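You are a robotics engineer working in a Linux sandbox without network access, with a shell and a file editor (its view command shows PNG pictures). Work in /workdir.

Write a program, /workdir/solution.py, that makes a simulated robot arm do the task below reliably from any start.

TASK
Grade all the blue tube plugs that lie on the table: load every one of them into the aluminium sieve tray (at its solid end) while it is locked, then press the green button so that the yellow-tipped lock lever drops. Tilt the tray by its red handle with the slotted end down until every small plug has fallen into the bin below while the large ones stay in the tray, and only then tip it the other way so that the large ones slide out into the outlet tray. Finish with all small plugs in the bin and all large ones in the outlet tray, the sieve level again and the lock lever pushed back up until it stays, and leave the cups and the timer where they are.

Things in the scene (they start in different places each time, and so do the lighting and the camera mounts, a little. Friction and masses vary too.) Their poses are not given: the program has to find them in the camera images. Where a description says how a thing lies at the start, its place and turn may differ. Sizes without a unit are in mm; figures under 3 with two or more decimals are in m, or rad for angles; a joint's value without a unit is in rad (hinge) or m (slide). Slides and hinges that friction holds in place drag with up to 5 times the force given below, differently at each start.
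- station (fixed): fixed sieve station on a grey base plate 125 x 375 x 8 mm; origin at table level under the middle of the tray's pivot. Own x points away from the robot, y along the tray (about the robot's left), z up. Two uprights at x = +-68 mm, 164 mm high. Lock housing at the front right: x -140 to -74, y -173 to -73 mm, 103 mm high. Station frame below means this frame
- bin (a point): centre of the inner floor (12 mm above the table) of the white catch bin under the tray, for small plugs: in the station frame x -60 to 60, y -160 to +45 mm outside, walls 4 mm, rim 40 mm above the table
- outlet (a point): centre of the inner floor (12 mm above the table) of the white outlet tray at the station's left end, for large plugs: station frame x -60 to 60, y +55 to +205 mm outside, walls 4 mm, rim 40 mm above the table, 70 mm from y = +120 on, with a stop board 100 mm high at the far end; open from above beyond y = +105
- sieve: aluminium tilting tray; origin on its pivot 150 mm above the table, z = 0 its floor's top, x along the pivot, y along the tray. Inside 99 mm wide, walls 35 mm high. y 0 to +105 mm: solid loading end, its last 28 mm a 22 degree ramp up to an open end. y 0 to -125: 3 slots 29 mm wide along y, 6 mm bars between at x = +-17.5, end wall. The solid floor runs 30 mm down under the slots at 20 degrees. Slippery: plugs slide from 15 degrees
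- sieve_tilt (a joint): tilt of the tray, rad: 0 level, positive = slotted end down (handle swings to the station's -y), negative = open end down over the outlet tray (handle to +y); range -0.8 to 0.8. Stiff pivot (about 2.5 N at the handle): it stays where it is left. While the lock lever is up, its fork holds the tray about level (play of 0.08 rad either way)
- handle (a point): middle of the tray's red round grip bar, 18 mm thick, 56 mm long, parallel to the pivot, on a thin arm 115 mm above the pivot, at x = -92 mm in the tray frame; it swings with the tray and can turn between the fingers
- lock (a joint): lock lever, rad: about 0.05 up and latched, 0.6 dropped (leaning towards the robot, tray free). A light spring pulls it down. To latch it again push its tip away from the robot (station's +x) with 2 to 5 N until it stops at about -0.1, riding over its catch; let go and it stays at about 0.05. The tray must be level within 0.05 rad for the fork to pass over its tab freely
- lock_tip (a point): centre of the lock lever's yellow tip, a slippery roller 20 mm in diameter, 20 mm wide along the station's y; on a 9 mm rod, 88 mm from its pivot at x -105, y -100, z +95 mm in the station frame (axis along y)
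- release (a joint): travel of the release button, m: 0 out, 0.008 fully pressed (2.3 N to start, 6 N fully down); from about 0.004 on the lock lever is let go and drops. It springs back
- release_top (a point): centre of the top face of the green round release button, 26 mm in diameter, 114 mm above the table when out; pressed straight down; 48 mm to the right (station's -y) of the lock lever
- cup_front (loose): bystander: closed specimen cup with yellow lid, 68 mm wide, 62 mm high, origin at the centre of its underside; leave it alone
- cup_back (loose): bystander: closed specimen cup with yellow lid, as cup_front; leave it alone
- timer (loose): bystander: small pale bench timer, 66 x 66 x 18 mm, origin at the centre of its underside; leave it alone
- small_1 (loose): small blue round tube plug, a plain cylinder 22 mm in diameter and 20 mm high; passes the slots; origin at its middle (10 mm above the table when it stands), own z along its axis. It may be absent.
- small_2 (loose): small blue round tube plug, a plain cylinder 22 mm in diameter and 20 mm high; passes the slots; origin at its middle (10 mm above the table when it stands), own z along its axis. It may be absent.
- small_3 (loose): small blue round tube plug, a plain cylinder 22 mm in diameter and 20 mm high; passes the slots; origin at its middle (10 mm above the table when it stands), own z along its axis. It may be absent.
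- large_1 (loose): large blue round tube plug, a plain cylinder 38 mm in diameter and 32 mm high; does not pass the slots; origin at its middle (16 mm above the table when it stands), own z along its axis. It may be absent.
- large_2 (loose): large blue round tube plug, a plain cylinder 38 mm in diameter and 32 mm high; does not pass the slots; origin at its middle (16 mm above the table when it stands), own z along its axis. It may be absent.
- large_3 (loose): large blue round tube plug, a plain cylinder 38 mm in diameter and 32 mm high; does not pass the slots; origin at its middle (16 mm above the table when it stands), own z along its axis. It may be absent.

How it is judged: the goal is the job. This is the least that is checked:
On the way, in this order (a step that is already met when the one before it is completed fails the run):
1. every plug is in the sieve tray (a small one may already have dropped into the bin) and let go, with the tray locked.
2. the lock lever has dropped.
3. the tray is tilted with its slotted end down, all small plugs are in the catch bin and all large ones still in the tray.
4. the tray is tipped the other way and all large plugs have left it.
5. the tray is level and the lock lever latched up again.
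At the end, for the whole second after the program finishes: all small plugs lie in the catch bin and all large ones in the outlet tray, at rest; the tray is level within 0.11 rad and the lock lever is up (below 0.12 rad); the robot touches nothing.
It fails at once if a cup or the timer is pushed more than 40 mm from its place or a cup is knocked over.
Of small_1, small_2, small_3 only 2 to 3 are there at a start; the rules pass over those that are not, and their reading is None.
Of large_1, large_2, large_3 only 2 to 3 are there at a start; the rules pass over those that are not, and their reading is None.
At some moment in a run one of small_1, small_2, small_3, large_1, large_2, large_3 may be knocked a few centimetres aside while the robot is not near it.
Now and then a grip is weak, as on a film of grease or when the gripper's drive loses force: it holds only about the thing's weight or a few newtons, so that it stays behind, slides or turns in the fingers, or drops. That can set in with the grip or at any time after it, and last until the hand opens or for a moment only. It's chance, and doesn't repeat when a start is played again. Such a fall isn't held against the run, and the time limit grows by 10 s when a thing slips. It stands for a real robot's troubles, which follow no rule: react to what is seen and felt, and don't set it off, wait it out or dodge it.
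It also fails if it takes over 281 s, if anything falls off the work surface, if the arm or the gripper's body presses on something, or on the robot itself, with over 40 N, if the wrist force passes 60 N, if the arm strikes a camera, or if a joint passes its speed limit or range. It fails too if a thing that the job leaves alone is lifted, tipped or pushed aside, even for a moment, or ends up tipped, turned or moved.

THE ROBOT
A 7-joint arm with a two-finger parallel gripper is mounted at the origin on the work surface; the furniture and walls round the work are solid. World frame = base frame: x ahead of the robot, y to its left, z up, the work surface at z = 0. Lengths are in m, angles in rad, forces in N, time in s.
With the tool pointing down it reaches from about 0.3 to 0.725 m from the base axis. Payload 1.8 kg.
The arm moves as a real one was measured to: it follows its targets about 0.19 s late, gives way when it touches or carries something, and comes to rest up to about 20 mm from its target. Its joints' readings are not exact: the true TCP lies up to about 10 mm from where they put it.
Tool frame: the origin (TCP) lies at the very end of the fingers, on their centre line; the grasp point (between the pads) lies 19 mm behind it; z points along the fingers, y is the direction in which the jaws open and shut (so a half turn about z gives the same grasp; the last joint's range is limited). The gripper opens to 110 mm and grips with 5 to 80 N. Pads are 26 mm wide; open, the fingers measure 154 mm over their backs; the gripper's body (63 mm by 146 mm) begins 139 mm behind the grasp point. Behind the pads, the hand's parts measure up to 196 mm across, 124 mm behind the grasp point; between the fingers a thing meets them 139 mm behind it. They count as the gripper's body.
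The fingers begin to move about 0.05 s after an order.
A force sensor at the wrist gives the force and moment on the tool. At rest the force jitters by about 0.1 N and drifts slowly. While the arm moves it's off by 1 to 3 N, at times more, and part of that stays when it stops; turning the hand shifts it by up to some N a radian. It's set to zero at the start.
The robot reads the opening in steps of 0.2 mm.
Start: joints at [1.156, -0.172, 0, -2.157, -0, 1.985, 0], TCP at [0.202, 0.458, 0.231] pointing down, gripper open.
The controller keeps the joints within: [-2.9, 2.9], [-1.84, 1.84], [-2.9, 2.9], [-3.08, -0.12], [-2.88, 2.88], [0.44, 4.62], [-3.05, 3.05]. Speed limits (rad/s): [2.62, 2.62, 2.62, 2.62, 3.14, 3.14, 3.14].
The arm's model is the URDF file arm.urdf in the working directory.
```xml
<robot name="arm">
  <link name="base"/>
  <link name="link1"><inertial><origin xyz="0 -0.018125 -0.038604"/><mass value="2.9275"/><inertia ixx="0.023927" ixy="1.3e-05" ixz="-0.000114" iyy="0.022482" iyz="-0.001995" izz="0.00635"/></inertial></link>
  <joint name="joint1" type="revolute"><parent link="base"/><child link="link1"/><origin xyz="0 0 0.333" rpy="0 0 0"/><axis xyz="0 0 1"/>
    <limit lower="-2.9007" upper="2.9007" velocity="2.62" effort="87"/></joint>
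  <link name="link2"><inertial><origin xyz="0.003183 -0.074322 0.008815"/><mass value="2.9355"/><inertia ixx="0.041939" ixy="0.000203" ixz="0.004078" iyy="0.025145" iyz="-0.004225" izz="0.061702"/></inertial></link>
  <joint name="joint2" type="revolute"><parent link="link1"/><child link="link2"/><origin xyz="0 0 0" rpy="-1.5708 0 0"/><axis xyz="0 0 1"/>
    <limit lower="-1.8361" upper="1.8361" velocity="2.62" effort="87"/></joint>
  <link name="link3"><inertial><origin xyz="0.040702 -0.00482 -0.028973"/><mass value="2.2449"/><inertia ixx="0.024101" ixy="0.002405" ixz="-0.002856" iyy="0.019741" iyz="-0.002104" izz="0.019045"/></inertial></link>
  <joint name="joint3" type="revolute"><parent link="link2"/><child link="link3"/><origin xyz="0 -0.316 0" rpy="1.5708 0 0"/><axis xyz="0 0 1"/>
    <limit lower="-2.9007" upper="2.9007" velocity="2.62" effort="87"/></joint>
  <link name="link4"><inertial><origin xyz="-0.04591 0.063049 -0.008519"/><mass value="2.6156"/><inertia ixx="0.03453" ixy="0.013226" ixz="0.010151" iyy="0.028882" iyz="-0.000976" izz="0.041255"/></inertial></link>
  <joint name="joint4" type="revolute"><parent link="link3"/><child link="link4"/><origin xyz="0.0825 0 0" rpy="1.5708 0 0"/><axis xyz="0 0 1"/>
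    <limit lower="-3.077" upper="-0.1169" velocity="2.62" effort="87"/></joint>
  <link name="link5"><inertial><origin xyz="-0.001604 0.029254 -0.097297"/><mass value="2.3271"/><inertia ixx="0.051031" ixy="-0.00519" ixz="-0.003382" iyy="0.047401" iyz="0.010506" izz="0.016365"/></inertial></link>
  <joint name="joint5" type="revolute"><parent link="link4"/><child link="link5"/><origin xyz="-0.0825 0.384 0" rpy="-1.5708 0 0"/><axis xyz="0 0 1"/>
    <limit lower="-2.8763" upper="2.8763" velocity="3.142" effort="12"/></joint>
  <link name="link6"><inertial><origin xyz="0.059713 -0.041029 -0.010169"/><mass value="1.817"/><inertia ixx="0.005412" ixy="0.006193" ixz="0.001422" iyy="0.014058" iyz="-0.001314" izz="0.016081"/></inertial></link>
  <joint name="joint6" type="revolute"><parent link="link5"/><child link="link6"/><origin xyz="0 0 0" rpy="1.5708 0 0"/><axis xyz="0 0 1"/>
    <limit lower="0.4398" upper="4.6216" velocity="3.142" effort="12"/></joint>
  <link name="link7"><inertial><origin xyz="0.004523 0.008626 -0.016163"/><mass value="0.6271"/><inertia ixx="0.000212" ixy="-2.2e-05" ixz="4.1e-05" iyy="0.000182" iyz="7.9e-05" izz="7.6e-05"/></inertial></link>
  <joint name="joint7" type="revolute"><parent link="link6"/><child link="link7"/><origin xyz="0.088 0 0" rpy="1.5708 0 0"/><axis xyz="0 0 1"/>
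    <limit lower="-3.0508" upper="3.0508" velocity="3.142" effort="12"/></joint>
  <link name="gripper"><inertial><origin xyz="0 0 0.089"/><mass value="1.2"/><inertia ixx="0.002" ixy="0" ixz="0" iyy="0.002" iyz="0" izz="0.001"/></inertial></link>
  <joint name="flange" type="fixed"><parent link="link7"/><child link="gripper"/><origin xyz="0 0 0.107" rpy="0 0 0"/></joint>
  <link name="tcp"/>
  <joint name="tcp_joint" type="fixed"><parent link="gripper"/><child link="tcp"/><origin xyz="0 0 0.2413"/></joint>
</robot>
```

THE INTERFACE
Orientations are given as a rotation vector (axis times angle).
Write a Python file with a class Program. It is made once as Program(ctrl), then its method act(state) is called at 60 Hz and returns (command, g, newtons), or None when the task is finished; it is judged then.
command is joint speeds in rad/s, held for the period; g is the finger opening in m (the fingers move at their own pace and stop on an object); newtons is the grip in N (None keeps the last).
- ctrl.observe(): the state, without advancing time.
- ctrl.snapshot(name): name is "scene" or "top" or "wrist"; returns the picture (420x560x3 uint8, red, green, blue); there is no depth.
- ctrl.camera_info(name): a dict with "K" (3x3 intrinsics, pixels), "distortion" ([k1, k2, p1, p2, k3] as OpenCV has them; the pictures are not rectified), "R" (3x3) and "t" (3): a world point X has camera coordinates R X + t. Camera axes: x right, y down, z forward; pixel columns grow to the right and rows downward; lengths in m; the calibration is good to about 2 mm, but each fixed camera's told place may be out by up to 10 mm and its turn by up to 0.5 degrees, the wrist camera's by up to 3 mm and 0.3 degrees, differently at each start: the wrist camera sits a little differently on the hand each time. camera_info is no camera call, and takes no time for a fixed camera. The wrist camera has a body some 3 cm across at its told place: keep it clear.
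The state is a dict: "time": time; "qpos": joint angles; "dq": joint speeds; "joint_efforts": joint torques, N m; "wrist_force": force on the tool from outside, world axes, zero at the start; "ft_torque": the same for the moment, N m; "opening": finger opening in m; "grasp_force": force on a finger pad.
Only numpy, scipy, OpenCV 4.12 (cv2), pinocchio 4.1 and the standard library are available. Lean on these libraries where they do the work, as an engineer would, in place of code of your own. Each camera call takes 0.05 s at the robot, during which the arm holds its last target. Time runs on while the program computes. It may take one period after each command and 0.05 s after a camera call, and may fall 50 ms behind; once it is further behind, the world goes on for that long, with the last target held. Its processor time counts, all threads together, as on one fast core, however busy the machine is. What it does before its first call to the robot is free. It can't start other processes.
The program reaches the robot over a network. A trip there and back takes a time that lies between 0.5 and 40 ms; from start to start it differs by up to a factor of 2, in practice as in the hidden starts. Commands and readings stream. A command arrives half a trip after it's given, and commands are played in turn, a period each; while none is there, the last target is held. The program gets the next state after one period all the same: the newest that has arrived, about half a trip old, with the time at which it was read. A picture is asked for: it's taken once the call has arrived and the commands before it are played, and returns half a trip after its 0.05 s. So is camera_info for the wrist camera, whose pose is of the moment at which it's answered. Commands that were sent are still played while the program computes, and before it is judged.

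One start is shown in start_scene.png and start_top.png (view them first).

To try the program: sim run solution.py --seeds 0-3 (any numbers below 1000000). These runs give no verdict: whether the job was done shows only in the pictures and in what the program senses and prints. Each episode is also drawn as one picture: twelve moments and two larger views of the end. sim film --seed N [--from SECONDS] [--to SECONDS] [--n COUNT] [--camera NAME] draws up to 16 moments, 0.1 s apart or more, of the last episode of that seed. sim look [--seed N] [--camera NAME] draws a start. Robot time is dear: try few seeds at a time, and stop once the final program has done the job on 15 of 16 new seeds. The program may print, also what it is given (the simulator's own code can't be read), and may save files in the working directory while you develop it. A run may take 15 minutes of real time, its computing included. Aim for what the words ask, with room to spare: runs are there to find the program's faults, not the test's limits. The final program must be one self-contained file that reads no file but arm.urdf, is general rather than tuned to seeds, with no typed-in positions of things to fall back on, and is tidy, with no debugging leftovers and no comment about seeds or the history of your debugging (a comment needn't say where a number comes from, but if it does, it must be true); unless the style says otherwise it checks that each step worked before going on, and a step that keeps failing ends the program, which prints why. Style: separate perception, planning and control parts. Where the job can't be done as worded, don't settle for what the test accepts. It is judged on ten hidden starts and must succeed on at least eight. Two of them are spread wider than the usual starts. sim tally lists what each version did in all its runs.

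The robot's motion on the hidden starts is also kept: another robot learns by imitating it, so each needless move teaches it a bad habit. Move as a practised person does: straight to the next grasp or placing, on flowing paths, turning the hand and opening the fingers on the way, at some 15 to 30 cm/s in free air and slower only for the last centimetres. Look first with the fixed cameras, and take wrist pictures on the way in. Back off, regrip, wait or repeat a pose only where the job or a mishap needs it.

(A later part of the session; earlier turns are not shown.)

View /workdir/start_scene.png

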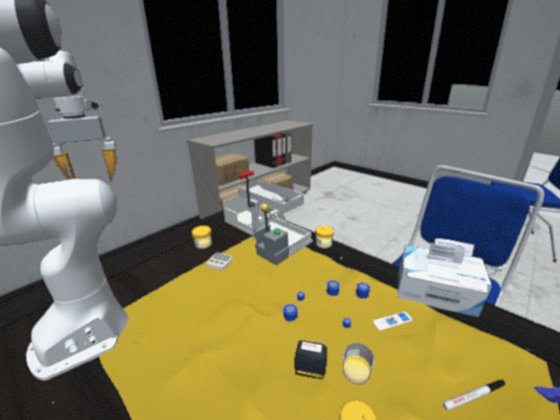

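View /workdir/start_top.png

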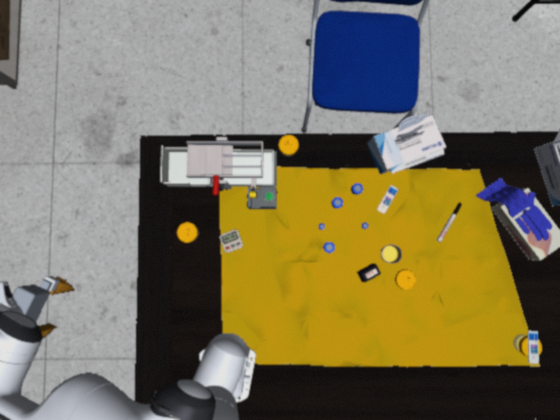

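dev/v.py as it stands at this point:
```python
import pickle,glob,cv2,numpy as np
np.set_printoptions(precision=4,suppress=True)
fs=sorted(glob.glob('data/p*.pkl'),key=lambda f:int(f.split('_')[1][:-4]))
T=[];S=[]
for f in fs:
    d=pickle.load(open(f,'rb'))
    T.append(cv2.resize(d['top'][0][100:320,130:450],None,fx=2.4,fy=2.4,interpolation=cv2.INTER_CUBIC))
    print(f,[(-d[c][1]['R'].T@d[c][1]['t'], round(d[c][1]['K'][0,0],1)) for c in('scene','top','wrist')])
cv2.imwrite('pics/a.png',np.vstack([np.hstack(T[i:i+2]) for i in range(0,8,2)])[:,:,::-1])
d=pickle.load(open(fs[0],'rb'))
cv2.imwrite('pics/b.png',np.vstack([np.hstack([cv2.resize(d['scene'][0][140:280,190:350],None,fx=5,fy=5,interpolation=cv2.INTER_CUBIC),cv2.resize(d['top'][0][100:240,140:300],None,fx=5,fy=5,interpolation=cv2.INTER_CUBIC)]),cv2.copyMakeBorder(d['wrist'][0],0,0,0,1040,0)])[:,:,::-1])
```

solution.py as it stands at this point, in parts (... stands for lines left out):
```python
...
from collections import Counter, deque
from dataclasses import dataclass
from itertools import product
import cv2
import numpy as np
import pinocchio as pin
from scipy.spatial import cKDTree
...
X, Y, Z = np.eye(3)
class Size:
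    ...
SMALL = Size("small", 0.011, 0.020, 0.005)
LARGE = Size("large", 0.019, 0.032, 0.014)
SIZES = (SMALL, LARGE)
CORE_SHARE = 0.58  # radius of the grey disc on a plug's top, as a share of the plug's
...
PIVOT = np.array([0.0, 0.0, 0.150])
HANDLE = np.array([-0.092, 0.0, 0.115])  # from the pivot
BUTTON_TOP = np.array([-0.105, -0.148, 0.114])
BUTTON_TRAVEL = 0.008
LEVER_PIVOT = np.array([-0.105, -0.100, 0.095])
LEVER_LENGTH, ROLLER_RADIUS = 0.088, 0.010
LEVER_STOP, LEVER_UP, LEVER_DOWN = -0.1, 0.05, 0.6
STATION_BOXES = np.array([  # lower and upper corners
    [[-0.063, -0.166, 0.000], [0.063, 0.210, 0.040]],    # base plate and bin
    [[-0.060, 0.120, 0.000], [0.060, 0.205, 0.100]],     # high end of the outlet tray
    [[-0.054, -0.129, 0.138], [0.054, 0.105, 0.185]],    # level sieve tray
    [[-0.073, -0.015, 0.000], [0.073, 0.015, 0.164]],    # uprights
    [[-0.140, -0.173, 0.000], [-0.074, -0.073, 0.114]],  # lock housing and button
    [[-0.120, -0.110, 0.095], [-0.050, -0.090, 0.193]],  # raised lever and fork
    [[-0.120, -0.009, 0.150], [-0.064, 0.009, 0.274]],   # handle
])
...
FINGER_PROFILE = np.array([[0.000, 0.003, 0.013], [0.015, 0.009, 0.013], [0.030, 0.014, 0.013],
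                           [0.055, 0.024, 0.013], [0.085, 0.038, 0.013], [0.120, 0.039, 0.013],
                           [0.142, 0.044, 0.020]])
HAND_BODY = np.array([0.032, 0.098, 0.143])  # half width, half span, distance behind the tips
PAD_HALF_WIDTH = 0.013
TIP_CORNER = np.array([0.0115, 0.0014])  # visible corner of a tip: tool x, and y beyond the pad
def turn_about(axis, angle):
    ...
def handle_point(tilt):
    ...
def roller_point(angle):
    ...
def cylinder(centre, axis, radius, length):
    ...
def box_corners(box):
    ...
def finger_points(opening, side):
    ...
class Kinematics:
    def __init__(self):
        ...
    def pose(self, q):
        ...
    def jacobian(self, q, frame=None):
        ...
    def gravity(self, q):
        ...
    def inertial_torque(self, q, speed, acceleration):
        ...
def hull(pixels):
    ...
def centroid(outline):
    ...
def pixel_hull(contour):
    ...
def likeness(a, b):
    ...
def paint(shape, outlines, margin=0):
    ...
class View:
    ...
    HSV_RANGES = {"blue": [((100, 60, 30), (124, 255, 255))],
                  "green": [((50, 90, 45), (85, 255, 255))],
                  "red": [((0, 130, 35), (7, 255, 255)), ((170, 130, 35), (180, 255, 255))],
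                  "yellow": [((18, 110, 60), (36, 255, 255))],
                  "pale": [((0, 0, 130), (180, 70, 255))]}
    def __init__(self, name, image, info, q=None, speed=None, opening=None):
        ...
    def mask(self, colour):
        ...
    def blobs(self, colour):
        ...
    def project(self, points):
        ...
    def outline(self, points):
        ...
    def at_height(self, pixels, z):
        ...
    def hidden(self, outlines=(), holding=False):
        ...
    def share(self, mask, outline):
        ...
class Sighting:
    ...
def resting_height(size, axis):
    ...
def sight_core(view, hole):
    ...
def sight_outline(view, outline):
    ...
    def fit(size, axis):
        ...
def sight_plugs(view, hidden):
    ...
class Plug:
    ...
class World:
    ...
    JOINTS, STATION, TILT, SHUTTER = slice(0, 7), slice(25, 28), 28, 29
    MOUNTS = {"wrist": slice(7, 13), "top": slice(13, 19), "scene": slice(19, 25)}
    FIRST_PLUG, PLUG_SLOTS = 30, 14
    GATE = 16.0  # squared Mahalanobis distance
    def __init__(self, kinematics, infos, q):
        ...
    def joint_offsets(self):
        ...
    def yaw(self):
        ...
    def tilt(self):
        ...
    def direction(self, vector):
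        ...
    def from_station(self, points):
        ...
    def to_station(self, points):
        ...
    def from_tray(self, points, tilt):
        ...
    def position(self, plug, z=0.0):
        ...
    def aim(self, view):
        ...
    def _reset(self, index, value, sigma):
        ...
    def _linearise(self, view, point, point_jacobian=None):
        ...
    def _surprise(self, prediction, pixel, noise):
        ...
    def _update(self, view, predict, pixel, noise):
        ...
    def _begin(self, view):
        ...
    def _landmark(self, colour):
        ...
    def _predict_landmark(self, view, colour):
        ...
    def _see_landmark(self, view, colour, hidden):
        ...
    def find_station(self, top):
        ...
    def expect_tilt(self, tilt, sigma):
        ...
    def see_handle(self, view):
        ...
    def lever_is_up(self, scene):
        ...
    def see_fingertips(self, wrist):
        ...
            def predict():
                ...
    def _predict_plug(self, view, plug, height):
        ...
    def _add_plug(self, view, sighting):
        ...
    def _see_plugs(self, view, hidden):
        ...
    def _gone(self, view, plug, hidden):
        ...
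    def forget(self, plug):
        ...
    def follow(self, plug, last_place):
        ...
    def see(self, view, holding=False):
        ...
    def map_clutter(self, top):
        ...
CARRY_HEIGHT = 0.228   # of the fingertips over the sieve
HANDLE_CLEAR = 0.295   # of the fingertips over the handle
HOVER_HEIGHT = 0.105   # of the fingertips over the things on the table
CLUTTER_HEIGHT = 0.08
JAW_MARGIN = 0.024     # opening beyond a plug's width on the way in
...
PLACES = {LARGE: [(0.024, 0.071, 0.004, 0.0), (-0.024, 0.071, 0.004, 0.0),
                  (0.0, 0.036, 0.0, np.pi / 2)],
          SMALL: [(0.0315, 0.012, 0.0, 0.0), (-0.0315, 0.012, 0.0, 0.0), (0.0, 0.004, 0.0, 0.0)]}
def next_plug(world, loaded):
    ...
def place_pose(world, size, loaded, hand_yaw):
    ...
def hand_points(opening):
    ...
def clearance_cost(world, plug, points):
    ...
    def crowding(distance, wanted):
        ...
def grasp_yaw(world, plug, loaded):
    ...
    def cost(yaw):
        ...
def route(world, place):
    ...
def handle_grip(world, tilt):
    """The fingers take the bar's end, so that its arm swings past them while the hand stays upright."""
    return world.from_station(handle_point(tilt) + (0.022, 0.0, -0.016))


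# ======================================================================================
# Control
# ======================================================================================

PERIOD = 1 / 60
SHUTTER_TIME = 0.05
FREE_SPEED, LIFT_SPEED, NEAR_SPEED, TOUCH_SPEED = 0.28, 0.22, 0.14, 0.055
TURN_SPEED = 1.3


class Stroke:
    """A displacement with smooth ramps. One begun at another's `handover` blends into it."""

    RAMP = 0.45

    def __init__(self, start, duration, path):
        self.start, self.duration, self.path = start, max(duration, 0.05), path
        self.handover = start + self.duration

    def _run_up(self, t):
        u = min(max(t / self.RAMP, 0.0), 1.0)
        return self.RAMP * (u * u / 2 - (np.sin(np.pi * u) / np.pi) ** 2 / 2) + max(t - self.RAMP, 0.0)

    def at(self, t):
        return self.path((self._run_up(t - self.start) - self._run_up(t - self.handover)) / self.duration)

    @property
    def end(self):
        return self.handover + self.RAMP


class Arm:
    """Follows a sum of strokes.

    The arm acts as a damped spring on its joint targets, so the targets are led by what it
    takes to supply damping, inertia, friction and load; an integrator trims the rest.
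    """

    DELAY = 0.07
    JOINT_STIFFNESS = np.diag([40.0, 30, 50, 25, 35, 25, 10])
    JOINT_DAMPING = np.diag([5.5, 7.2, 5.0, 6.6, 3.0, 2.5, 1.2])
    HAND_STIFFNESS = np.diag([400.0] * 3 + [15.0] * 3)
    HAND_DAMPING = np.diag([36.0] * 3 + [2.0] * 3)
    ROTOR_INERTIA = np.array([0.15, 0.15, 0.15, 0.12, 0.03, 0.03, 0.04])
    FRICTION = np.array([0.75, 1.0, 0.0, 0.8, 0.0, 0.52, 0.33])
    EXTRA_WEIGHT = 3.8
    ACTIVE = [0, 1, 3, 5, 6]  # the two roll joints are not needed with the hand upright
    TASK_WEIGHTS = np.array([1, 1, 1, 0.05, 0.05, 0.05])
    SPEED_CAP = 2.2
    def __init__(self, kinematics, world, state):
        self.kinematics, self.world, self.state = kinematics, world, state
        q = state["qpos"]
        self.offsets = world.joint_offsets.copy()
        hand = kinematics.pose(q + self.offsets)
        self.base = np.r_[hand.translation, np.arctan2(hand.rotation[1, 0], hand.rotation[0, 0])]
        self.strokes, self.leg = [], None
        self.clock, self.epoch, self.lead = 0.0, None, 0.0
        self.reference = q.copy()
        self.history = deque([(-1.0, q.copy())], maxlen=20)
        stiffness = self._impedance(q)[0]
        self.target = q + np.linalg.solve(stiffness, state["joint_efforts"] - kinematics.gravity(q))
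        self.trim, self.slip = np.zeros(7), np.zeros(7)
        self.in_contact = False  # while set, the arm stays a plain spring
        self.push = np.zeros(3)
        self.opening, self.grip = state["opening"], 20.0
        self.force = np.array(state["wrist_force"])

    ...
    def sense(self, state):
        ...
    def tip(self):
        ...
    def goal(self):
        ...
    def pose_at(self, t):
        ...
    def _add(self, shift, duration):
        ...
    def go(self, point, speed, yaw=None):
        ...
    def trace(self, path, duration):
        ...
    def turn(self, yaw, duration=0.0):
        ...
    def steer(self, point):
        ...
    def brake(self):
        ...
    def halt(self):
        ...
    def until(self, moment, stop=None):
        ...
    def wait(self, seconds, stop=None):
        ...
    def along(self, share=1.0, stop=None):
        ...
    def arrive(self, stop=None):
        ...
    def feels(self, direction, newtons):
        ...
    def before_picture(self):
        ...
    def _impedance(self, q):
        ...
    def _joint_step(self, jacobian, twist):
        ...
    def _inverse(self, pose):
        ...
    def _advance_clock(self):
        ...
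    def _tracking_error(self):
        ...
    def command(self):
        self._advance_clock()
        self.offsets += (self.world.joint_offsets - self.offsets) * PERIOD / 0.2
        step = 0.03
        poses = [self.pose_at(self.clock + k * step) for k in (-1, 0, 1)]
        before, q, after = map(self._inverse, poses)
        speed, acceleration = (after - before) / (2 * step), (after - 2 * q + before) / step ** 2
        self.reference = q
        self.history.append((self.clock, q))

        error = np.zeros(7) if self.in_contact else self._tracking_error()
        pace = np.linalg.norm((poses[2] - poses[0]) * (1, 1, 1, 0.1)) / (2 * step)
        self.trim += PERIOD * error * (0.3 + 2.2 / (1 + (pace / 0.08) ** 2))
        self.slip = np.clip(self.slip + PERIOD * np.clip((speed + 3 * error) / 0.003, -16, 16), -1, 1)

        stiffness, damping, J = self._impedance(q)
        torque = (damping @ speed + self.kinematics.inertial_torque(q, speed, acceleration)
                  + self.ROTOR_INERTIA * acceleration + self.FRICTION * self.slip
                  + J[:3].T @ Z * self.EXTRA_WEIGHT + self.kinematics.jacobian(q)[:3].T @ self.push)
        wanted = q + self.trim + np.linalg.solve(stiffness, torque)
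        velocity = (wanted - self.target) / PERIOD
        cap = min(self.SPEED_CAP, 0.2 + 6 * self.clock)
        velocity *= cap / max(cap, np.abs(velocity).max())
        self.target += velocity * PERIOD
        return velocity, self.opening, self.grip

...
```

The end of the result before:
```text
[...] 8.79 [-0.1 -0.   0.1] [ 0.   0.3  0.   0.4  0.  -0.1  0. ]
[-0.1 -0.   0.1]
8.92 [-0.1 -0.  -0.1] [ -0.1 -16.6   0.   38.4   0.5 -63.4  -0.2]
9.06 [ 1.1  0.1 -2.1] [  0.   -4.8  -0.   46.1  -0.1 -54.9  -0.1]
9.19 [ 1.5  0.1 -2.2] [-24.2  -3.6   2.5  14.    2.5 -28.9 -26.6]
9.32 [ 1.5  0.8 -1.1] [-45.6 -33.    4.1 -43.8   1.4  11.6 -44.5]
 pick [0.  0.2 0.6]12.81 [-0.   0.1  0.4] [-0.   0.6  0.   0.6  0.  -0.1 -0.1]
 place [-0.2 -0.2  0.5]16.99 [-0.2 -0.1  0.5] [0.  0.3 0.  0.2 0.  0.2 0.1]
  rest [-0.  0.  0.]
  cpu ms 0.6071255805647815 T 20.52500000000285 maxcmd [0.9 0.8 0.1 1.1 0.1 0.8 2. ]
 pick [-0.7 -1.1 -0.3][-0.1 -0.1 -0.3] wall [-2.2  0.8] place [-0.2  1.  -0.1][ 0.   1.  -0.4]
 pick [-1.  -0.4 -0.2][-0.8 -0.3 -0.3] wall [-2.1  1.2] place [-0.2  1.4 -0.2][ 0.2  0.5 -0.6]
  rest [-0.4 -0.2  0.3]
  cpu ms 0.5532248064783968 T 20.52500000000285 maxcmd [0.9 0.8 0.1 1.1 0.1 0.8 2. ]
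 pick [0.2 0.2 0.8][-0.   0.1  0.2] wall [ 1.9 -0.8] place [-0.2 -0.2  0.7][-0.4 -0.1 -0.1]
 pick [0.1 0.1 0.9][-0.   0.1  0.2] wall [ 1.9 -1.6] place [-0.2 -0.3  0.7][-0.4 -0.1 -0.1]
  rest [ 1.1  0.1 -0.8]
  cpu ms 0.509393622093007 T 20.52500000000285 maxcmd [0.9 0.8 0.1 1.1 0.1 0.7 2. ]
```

```bash
cd /workdir; cat > /tmp/tray.txt <<'E'

    def tray_map(self, view, tilt):
        """Blue seen in the plane of the plugs in the tray, at 1 mm a cell; (rows, columns) = (x, y)."""
        self.aim(view)
        x, y = np.meshgrid(np.arange(-54, 55), np.arange(-129, 106), indexing="ij")
        cells = np.c_[x.ravel(), y.ravel(), np.full(x.size, 14)] / 1000
        local = (self.from_tray(cells, tilt) - view.pose.translation) @ view.pose.rotation
        pixels = (local / local[:, 2:] @ view.K.T)[:, :2].reshape(*x.shape, 2).astype(np.float32)
        return cv2.remap(view.mask("blue"), pixels, None, cv2.INTER_NEAREST)

E
cat > /tmp/job.txt <<'E'

# ======================================================================================
# The job
# ======================================================================================

SIEVE_TILT, EMPTY_TILT = 0.55, -0.75
TILT_SPEED, SWING_SPEED = 0.45, 0.9  # rad/s while plugs slide, and otherwise
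ATTEMPTS = 4


class Failure(Exception):
    pass


class Job:
    def __init__(self, ctrl):
        self.ctrl, self.kinematics = ctrl, Kinematics()
        self.infos = {name: ctrl.camera_info(name) for name in ("top", "scene", "wrist")}
        self.world = World(self.kinematics, self.infos, ctrl.observe()["qpos"])
        self.arm = Arm(self.kinematics, self.world, ctrl.observe())
        self.expected, self.loaded, self.dropped = Counter(), Counter(), Counter()
        self.drag = 0.0

    def say(self, text):
        print(f"{self.arm.state['time']:6.1f} s  {text}")

    def run(self):
        self.survey()
        yield from self.load_all()
        yield from self.unlock()
        yield from self.grip_handle()
        yield from self.sieve_small_plugs()
        yield from self.pour_large_plugs()
        yield from self.level_and_latch()
        self.say("done")

    # ---- pictures

    def snapshot(self, name):
        before = self.arm.state
        image = self.ctrl.snapshot(name)
        after = self.ctrl.observe()
        self.arm.sense(after)
        since = np.clip(after["time"] - SHUTTER_TIME - before["time"], 0.0, 0.1)
        return View(name, image, self.infos[name], before["qpos"] + since * before["dq"],
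                    before["dq"], before["opening"])

    def picture(self, name="wrist"):
        """A picture taken on the move."""
        yield from self.arm.before_picture()
        return self.snapshot(name)

    def look(self, name="wrist", holding=False):
        self.world.see((yield from self.picture(name)), holding)

    def survey(self):
        world = self.world
        top, scene, wrist = (self.snapshot(name) for name in ("top", "scene", "wrist"))
        if not world.find_station(top):
            raise Failure("the red handle and the green button are not in the top camera's picture")
        world.see(top)
        world.see(scene)
        world.see_fingertips(wrist)
        world.map_clutter(top)
        self.expected = Counter(plug.size for plug in world.plugs)
        self.say(f"found {self.expected[SMALL]} small and {self.expected[LARGE]} large plugs")

    # ---- loading

    def load_all(self):
        arm, world = self.arm, self.world
        arm.go(world.from_station((-0.085, 0.0, HANDLE_CLEAR + 0.015)), FREE_SPEED, world.yaw)
        for share in (0.85, 1.0):
            yield from arm.along(share)
            yield from self.look()
        failures = 0
        while world.plugs or (yield from self.search()):
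            plug = yield from self.pick()
            if plug is None or not (yield from self.put_in_sieve(plug)):
                failures += 1
                if failures > 2 * ATTEMPTS:
                    raise Failure("plugs keep being missed or dropped")
        if not self.loaded:
            raise Failure("no plugs were found")

    def over_station(self):
        x, y, z = self.world.to_station(self.arm.goal[:3])
        return y > -0.18 and abs(x) < 0.15 and z > 0.2

    def pick(self):
        """Fetch the next plug. Returns it with the lift begun, or None with the hand raised."""
        arm, world = self.arm, self.world
        plug = next_plug(world, self.loaded)
        if self.over_station():
            arm.go(route(world, world.position(plug))[0], FREE_SPEED)
            yield from arm.along(0.75)
            yield from self.look()
            yield from arm.along()
            plug = next_plug(world, self.loaded)
        for _ in range(ATTEMPTS):
            if plug is None:
                return None
            place = world.position(plug)
            if (yield from self.reach(plug)):
                return (yield from self.grasp(plug))
            self.say(f"the {plug.size.name} plug is no longer where it was")
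            plug = world.follow(plug, place) or next_plug(world, self.loaded)
        return None

    def travel_to(self, above, yaw):
        """Go to a point over the table, rising first if the station is anywhere near the way."""
        arm, world = self.arm, self.world
        start, end = world.to_station(arm.goal[:3]), world.to_station(above)
        height = HANDLE_CLEAR if max(start[1], end[1]) > -0.09 else CARRY_HEIGHT
        if max(start[1], end[1]) > -0.18 and np.linalg.norm((end - start)[:2]) > 0.05:
            for corner in (arm.goal[:2], above[:2]):
                arm.go(np.r_[corner, height], FREE_SPEED)
                yield from arm.along()
        arm.go(above, FREE_SPEED, yaw)

    def reach(self, plug):
        """Bring the open fingers to just above the plug, steering by sight. False if it has moved."""
        arm, world = self.arm, self.world
        above = route(world, world.position(plug))[1]
        arm.opening = 2 * plug.size.radius + JAW_MARGIN
        yield from self.travel_to(above, grasp_yaw(world, plug, self.loaded))
        yield from arm.along(0.6)
        if not (yield from self.keep_sight_of(plug, above)):
            return False
        yield from arm.along()
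        arm.go(world.position(plug, plug.size.tip_height + 0.025),
               NEAR_SPEED if above[2] < 0.14 else LIFT_SPEED)
        yield from arm.until(arm.leg.handover - 0.17)
        if not (yield from self.keep_sight_of(plug, above)):
            return False
        yield from arm.along()
        return True

    def keep_sight_of(self, plug, above):
        arm, world = self.arm, self.world
        place = world.position(plug)
        yield from self.look()
        seen = world.follow(plug, place)
        if seen is not None and np.linalg.norm(world.position(seen) - place) < 0.012:
            plug.slot, plug.axis = seen.slot, seen.axis
            world.plugs[world.plugs.index(seen)] = plug
            arm.steer(world.position(plug))
            return True
        arm.brake()
        if arm.goal[2] < HOVER_HEIGHT:
            arm.go(np.r_[arm.goal[:2], HOVER_HEIGHT], LIFT_SPEED)
            yield from arm.along()
        return False

    def close_fingers(self, newtons):
        arm = self.arm
        arm.opening, arm.grip = 0.0, newtons
        yield from arm.wait(0.1)
        yield from arm.wait(0.6, lambda: arm.state["grasp_force"] > 0.6 * newtons)

    def grasp(self, plug):
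        arm, world = self.arm, self.world
        tip = world.position(plug, plug.size.tip_height)
        arm.go(tip, TOUCH_SPEED)
        blocked = yield from arm.until(arm.leg.end - 0.15, arm.feels(Z, 7.0))
        if blocked:
            arm.halt()
            arm.go(arm.tip + 0.002 * Z, NEAR_SPEED)
            yield from arm.arrive()
        if arm.goal[2] < plug.size.height - 0.008:
            yield from self.close_fingers(20.0)
            if self.holds(plug):
                world.forget(plug)
                arm.go(route(world, tip)[1], LIFT_SPEED)
                return plug
        self.say(f"missed the {plug.size.name} plug")
        yield from self.look_again(plug, tip)
        return None

    def holds(self, plug):
        return plug.size.height - 0.005 < self.arm.state["opening"] < 2.8 * plug.size.radius

    def look_again(self, plug, place):
        """After a miss or a drop: open the hand, rise, and see where the plugs are."""
        arm = self.arm
        arm.opening = 2 * plug.size.radius + JAW_MARGIN
        arm.go(np.r_[arm.goal[:2], max(arm.goal[2], route(self.world, place)[1][2])], LIFT_SPEED)
        yield from arm.arrive()
        yield from self.look("top")
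        yield from self.look()

    def put_in_sieve(self, plug):
        """Carry the plug over the slotted end and set it down on the solid end."""
        arm, world = self.arm, self.world
        origin = arm.goal[:3]

        def lost():
            return not self.holds(plug)

        if not (yield from self.carry(plug, lost)):
            self.say(f"the {plug.size.name} plug slipped out of the fingers")
            self.dropped[plug.size] += 1
            arm.brake()
            yield from self.look_again(plug, origin)
            return False
        spot, _ = place_pose(world, plug.size, self.loaded, arm.goal[3])
        pressed = arm.feels(Z, 7.0)
        arm.go(spot + 0.02 * Z, NEAR_SPEED)
        blocked = yield from arm.along(stop=pressed)
        if not blocked:
            arm.go(spot, TOUCH_SPEED)
            blocked = yield from arm.until(arm.leg.end - 0.1, pressed)
        if blocked:
            self.say(f"touched down {1000 * (arm.tip[2] - spot[2]):.0f} mm early")
            arm.halt()
            arm.go(arm.tip + 0.002 * Z, NEAR_SPEED)
            yield from arm.arrive()
        arm.opening = max(arm.state["opening"], 2 * plug.size.radius) + 0.005
        yield from arm.wait(0.15)
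        self.loaded[plug.size] += 1
        self.say(f"loaded a {plug.size.name} plug")
        arm.go(np.r_[arm.goal[:2], CARRY_HEIGHT], LIFT_SPEED)
        yield from arm.along()
        return True

    def carry(self, plug, lost):
        """Ends as the hand comes over the plug's place; False if the plug is lost on the way."""
        arm, world = self.arm, self.world
        if (yield from arm.along(stop=lost)):
            return False
        spot, yaw = place_pose(world, plug.size, self.loaded, arm.goal[3])
        gate = route(world, arm.goal[:3])[0]
        yield from self.travel_to(gate, None)
        arm.turn(yaw, arm.leg.duration + 0.3)
        if (yield from arm.along(stop=lost)):
            return False
        arm.go(np.r_[spot[:2], CARRY_HEIGHT], FREE_SPEED)
        if (yield from arm.along(0.35, lost)):
            return False
        yield from self.look(holding=True)
        return not (yield from arm.until(max(s.handover for s in arm.strokes), lost))

    def search(self):
        """Make sure that the table is clear. True if a plug has turned up."""
        arm, world = self.arm, self.world
        yield from self.look("top")
        if world.plugs or not self.expected - self.loaded:
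            return bool(world.plugs)
        self.say("a plug is unaccounted for: looking round the station")
        for x, y in ((-0.02, -0.26), (-0.20, -0.15), (-0.16, 0.12), (-0.02, 0.0)):
            arm.go(np.r_[arm.goal[:2], HANDLE_CLEAR], FREE_SPEED)
            yield from arm.along()
            arm.opening = 0.1
            arm.go(world.from_station((x, y, HANDLE_CLEAR)), FREE_SPEED, world.yaw)
            yield from arm.arrive()
            yield from self.look("top")
            yield from self.look()
            if world.plugs:
                return True
        return False

    # ---- lock

    def unlock(self):
        arm, world = self.arm, self.world
        if self.over_station() and arm.goal[2] < HANDLE_CLEAR - 0.01:
            arm.go(world.from_station((-0.02, -0.06, CARRY_HEIGHT)), FREE_SPEED)
            yield from arm.along()
        arm.opening = 0.0
        arm.go(np.r_[world.from_station(BUTTON_TOP)[:2], max(arm.goal[2], CARRY_HEIGHT)], FREE_SPEED,
               world.yaw)
        yield from arm.along(0.8)
        yield from self.look()
        yield from arm.along()
        for attempt in range(ATTEMPTS):
            button = world.from_station(BUTTON_TOP)
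            arm.go(button + 0.018 * Z, LIFT_SPEED)
            yield from arm.along()
            arm.go(button - 0.04 * Z, TOUCH_SPEED)
            yield from arm.wait(0.4)
            arm.in_contact = True
            yield from arm.arrive(arm.feels(Z, 6.0 + 2 * attempt))
            arm.halt()
            yield from arm.wait(0.15)
            arm.go(np.r_[button[:2], CARRY_HEIGHT], LIFT_SPEED)
            yield from arm.along(0.7)
            arm.in_contact = False
            if not world.lever_is_up((yield from self.picture("scene"))):
                self.say("the lock lever has dropped")
                yield from arm.along()
                return
            yield from arm.along()
        raise Failure("the lock lever does not drop")

    def latch(self):
        """Push the roller home with the side of the shut fingers; True if the lever stays up."""
        arm, world = self.arm, self.world
        reach = ROLLER_RADIUS + PAD_HALF_WIDTH
        height = roller_point(LEVER_DOWN)[2] - 0.012

        def behind(angle, gap, z=height):
            x, y, _ = roller_point(angle)
            return world.from_station((x - reach - gap, y, z))

        arm.go(behind(LEVER_DOWN, 0.018, CARRY_HEIGHT), FREE_SPEED)
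        yield from arm.along(0.5)
        arm.opening = 0.0
        yield from arm.along()
        arm.go(behind(LEVER_DOWN, 0.018), LIFT_SPEED)
        yield from arm.along()
        resists = arm.feels(world.direction(-X), 7.5)
        arm.go(behind(LEVER_UP, 0.012), 0.1)
        if not (yield from arm.along(stop=resists)):
            arm.in_contact = True
            arm.go(behind(LEVER_STOP, -0.03), TOUCH_SPEED)
            yield from arm.arrive(resists)
        arm.halt()
        yield from arm.wait(0.1)
        arm.go(behind(LEVER_UP, 0.02, height + 0.005), NEAR_SPEED)
        yield from arm.along()
        arm.in_contact = False
        arm.go(behind(LEVER_UP, 0.035, CARRY_HEIGHT), LIFT_SPEED)
        yield from arm.arrive()
        return world.lever_is_up(self.snapshot("scene"))

    # ---- handle

    def grip_handle(self):
        arm, world = self.arm, self.world
        for _ in range(ATTEMPTS):
            arm.opening = 0.056
            arm.go(np.r_[arm.goal[:2], HANDLE_CLEAR + 0.01], FREE_SPEED)
            yield from arm.along()
            world.expect_tilt(world.tilt, 0.1)
            world.see_handle((yield from self.picture("scene")))
            arm.go(np.r_[handle_grip(world, world.tilt)[:2], HANDLE_CLEAR + 0.01], FREE_SPEED, world.yaw)
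            yield from arm.along()
            arm.go(handle_grip(world, world.tilt), 0.1)
            if (yield from arm.until(arm.leg.end - 0.1, arm.feels(Z, 9.0))):
                arm.halt()
                continue
            arm.in_contact = True
            yield from self.close_fingers(30.0)
            if self.holds_handle():
                return
            arm.in_contact = False
        raise Failure("the handle cannot be gripped")

    def holds_handle(self):
        return 0.012 < self.arm.state["opening"] < 0.025

    def felt_tilt(self):
        return np.arcsin(np.clip(-self.world.to_station(self.arm.tip)[1] / HANDLE[2], -1, 1))

    def release_handle(self):
        arm, world = self.arm, self.world
        for share in np.linspace(0.25, 1, 12):
            arm.push = arm.push * (1 - share)
            yield
        arm.opening = 0.056
        yield from arm.wait(0.2)
        arm.in_contact = False
        world.expect_tilt(self.felt_tilt(), 0.1)
        arm.go(np.r_[arm.goal[:2], HANDLE_CLEAR], LIFT_SPEED)
        yield from arm.along()

    def swing(self, tilt, speed):
        """Tilt the tray by its handle, learning the pivot's drag on the way; regrips if it slips."""
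        arm, world = self.arm, self.world
        for _ in range(ATTEMPTS):
            start, offset = world.tilt, handle_grip(world, world.tilt)
            way = np.sign(tilt - start)
            arm.trace(lambda s, a=start, o=offset: handle_grip(world, a + s * (tilt - a)) - o,
                      abs(tilt - start) / speed)
            while self.holds_handle() and arm.clock < arm.leg.end + 2.0:
                felt = self.felt_tilt()
                lag = (arm.pose_at(arm.clock - arm.DELAY)[:3] - arm.tip)
                tangent = way * world.direction(turn_about(X, felt) @ -Y)
                self.drag = np.clip(self.drag + 1300 * PERIOD * (lag @ tangent), 0.0, 20.0)
                arm.push = arm.push + 0.15 * (self.drag * tangent - arm.push)
                if arm.clock > arm.leg.end - 0.05 and way * (tilt - felt) < 0.015:
                    world.expect_tilt(tilt, 0.02)
                    return
                yield
            self.say("the handle does not follow the hand: gripping it again")
            arm.brake()
            yield from arm.arrive()
            yield from self.release_handle()
            yield from self.grip_handle()
        raise Failure("the sieve cannot be tilted")

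    def sieve_small_plugs(self):
        arm = self.arm
        self.snapshot("wrist")
        yield from self.swing(SIEVE_TILT, TILT_SPEED)
        for _ in range(3):
            self.snapshot("wrist")
            yield from arm.wait(0.3)
        self.snapshot("scene")
        yield from self.swing(0.25, TILT_SPEED)
        self.snapshot("wrist")
        yield from self.swing(0.0, TILT_SPEED)
        self.snapshot("wrist")

    def pour_large_plugs(self):
        arm = self.arm
        yield from self.swing(EMPTY_TILT, TILT_SPEED)
        for _ in range(3):
            self.snapshot("wrist")
            yield from arm.wait(0.3)

    def level_and_latch(self):
        arm, world = self.arm, self.world
        for attempt in range(ATTEMPTS):
            if attempt:
                yield from self.grip_handle()
            yield from self.swing(0.0, SWING_SPEED)
            self.snapshot("wrist")
            yield from self.release_handle()
            world.see_handle((yield from self.picture("scene")))
            self.say(f"tilt {world.tilt:.3f}")
            if abs(world.tilt) < 0.045 and (yield from self.latch()):
                self.say("the sieve is level and locked")
                return
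        raise Failure("the lock lever does not latch")


class Program:
    def __init__(self, ctrl):
        self.job = Job(ctrl)
        self.steps = self.job.run()

    def act(self, state):
        self.job.arm.sense(state)
        try:
            next(self.steps)
        except StopIteration:
            return None
        except Failure as reason:
            self.job.say(f"giving up: {reason}")
            return None
        return self.job.arm.command()
E
python3 - <<'E'
s=open('solution.py').read()
s=s.replace('#TRAY\n',open('/tmp/tray.txt').read()).replace('#JOB\n',open('/tmp/job.txt').read())
s=s.replace('''        velocity = (wanted - self.target) / PERIOD
        cap = min(self.SPEED_CAP, 0.2 + 6 * self.clock)
        velocity *= cap / max(cap, np.abs(velocity).max())
''','''        velocity = np.clip((wanted - self.target) / PERIOD, -self.SPEED_CAPS, self.SPEED_CAPS)
''').replace("SPEED_CAP = 2.2","SPEED_CAPS = np.array([1.8, 1.8, 1.8, 1.8, 2.0, 2.0, 2.7])")
s=s.replace('''        stiffness = self._impedance(q)[0]
        self.target = q + np.linalg.solve(stiffness, state["joint_efforts"] - kinematics.gravity(q))
        self.trim, self.slip = np.zeros(7), np.zeros(7)
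''','''        stiffness, _, J = self._impedance(q)
        spring = state["joint_efforts"] - kinematics.gravity(q)
        self.target = q + np.linalg.solve(stiffness, spring)
        self.trim, self.slip = np.zeros(7), np.zeros(7)  # slip: share of the friction supplied
        self.slip[self.ACTIVE] = (spring - J[2] * self.EXTRA_WEIGHT)[self.ACTIVE] / self.FRICTION[self.ACTIVE]
''').replace("J[:3].T @ Z * self.EXTRA_WEIGHT","J[2] * self.EXTRA_WEIGHT")
open('solution.py','w').write(s)
E
cat > dev/hook.txt <<'E'

# ---- dev hooks
import pickle as _pk, os as _os, time as _tm
_L=dict(log=[],pics=[],say=[])
_snap=Job.snapshot
def _s(self,name):
    v=_snap(self,name);w=self.world
    _L['pics'].append(dict(t=self.arm.state['time'],name=name,image=v.image,info=self.infos[name],q=v.q,speed=v.speed,opening=v.opening,x=w.x.copy(),P=w.P.copy(),plugs=[(p.size.name,p.axis,p.slot) for p in w.plugs],felt=self.felt_tilt()));return v
Job.snapshot=_s
_say=Job.say
def _y(self,t): _L['say'].append((self.arm.state['time'],t));_say(self,t)
Job.say=_y
_act=Program.act
def _dump(j):
    _L['mounts']={k:v.homogeneous for k,v in j.world.mounts.items()};_L['x']=j.world.x
    _pk.dump(_L,open('/workdir/data/r_%d.pkl'%_os.getpid(),'wb'))
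def _a(self,st):
    t0=_tm.process_time();r=_act(self,st);a=self.job.arm
    if not _L['log']: print('pid',_os.getpid())
    _L['log'].append(dict(st=st,tip=a.tip,ref=a.pose_at(st['time']-(a.epoch or 0)-a.DELAY),cmd=r,push=a.push,cpu=_tm.process_time()-t0,stn=self.job.world.to_station(a.tip),drag=self.job.drag))
    if r is None or np.linalg.norm(st['wrist_force'])>30 and not _L.get('hit'):
        _L['hit']=r is not None;_dump(self.job)
    return r
Program.act=_a
E
cat > dev/run.sh <<'E'
#!/bin/bash
cd /workdir; cat solution.py dev/hook.txt $2 > dev/d.py; sim run dev/d.py --seeds $1
E
chmod +x dev/run.sh
cat > dev/surv.py <<'E'
import sys;sys.path.insert(0,'.')
from solution import *
import pickle,glob,time
np.set_printoptions(precision=3,suppress=True,linewidth=160)
for f in sorted(glob.glob('data/p*.pkl'),key=lambda f:int(f.split('_')[1][:-4])):
    d=pickle.load(open(f,'rb'))
    class C:
        camera_info=lambda s,n:d[n][1]
        snapshot=lambda s,n:d[n][0]
        observe=lambda s:d['state']
    j=Job(C());t=time.time();j.survey();w=j.world
    print(f,'%.3f'%(time.time()-t),w.x[25:29],w.x[7:10]*1e3,np.sqrt(np.diag(w.P))[[19,30,32,34,36]],w.clutter.n,[int(np.degrees(grasp_yaw(w,p,j.loaded))) for p in w.plugs])
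E
python3 dev/surv.py
```

```text
   0.2 s  found 2 small and 3 large plugs
data/p3_959.pkl 0.065 [ 0.615 -0.016 -0.129 -0.014] [ 0.545 -1.095  0.216] [0.005 0.006 0.006 0.006 0.006] 3307 [-7, -7, -7, -67, -7]
   0.1 s  found 2 small and 2 large plugs
data/p2_960.pkl 0.038 [0.602 0.031 0.112 0.009] [ 2.387 -1.037  0.058] [0.005 0.006 0.006 0.006 0.006] 1300 [6, 6, 6, 6]
   0.1 s  found 3 small and 3 large plugs
data/p0_963.pkl 0.046 [ 0.586 -0.017  0.005 -0.009] [0.952 0.189 0.857] [0.005 0.006 0.006 0.006 0.006] 3084 [45, -29, -14, -14, 0, 0]
   0.2 s  found 2 small and 3 large plugs
data/p1_965.pkl 0.060 [ 0.593 -0.007 -0.104 -0.011] [ 0.422 -1.136 -0.436] [0.005 0.006 0.006 0.006 0.006] 3764 [-5, 24, -5, -5, -5]
   0.2 s  found 3 small and 3 large plugs
data/p4_991.pkl 0.038 [ 0.62   0.004 -0.092  0.001] [ 1.097  1.    -0.828] [0.005 0.006 0.006 0.006 0.006] 2395 [-5, -5, -5, -5, -5, -5]
   0.1 s  found 2 small and 2 large plugs
data/p6_994.pkl 0.065 [ 0.618  0.021 -0.041 -0.   ] [ 0.338  2.271 -0.359] [0.005 0.006 0.006 0.006 0.006] 1875 [-2, -2, -2, -2]
   0.2 s  found 2 small and 3 large plugs
data/p7_997.pkl 0.065 [ 0.606 -0.004 -0.026 -0.006] [ 0.341 -0.285  1.027] [0.005 0.006 0.006 0.006 0.006] 2120 [-1, -1, -1, -1, -16]
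   0.1 s  found 3 small and 2 large plugs
data/p5_1000.pkl 0.061 [ 0.606  0.026 -0.055  0.005] [ 1.638 -0.133  0.195] [0.005 0.006 0.006 0.006 0.007] 3007 [-33, -3, -3, -3, -3]
```

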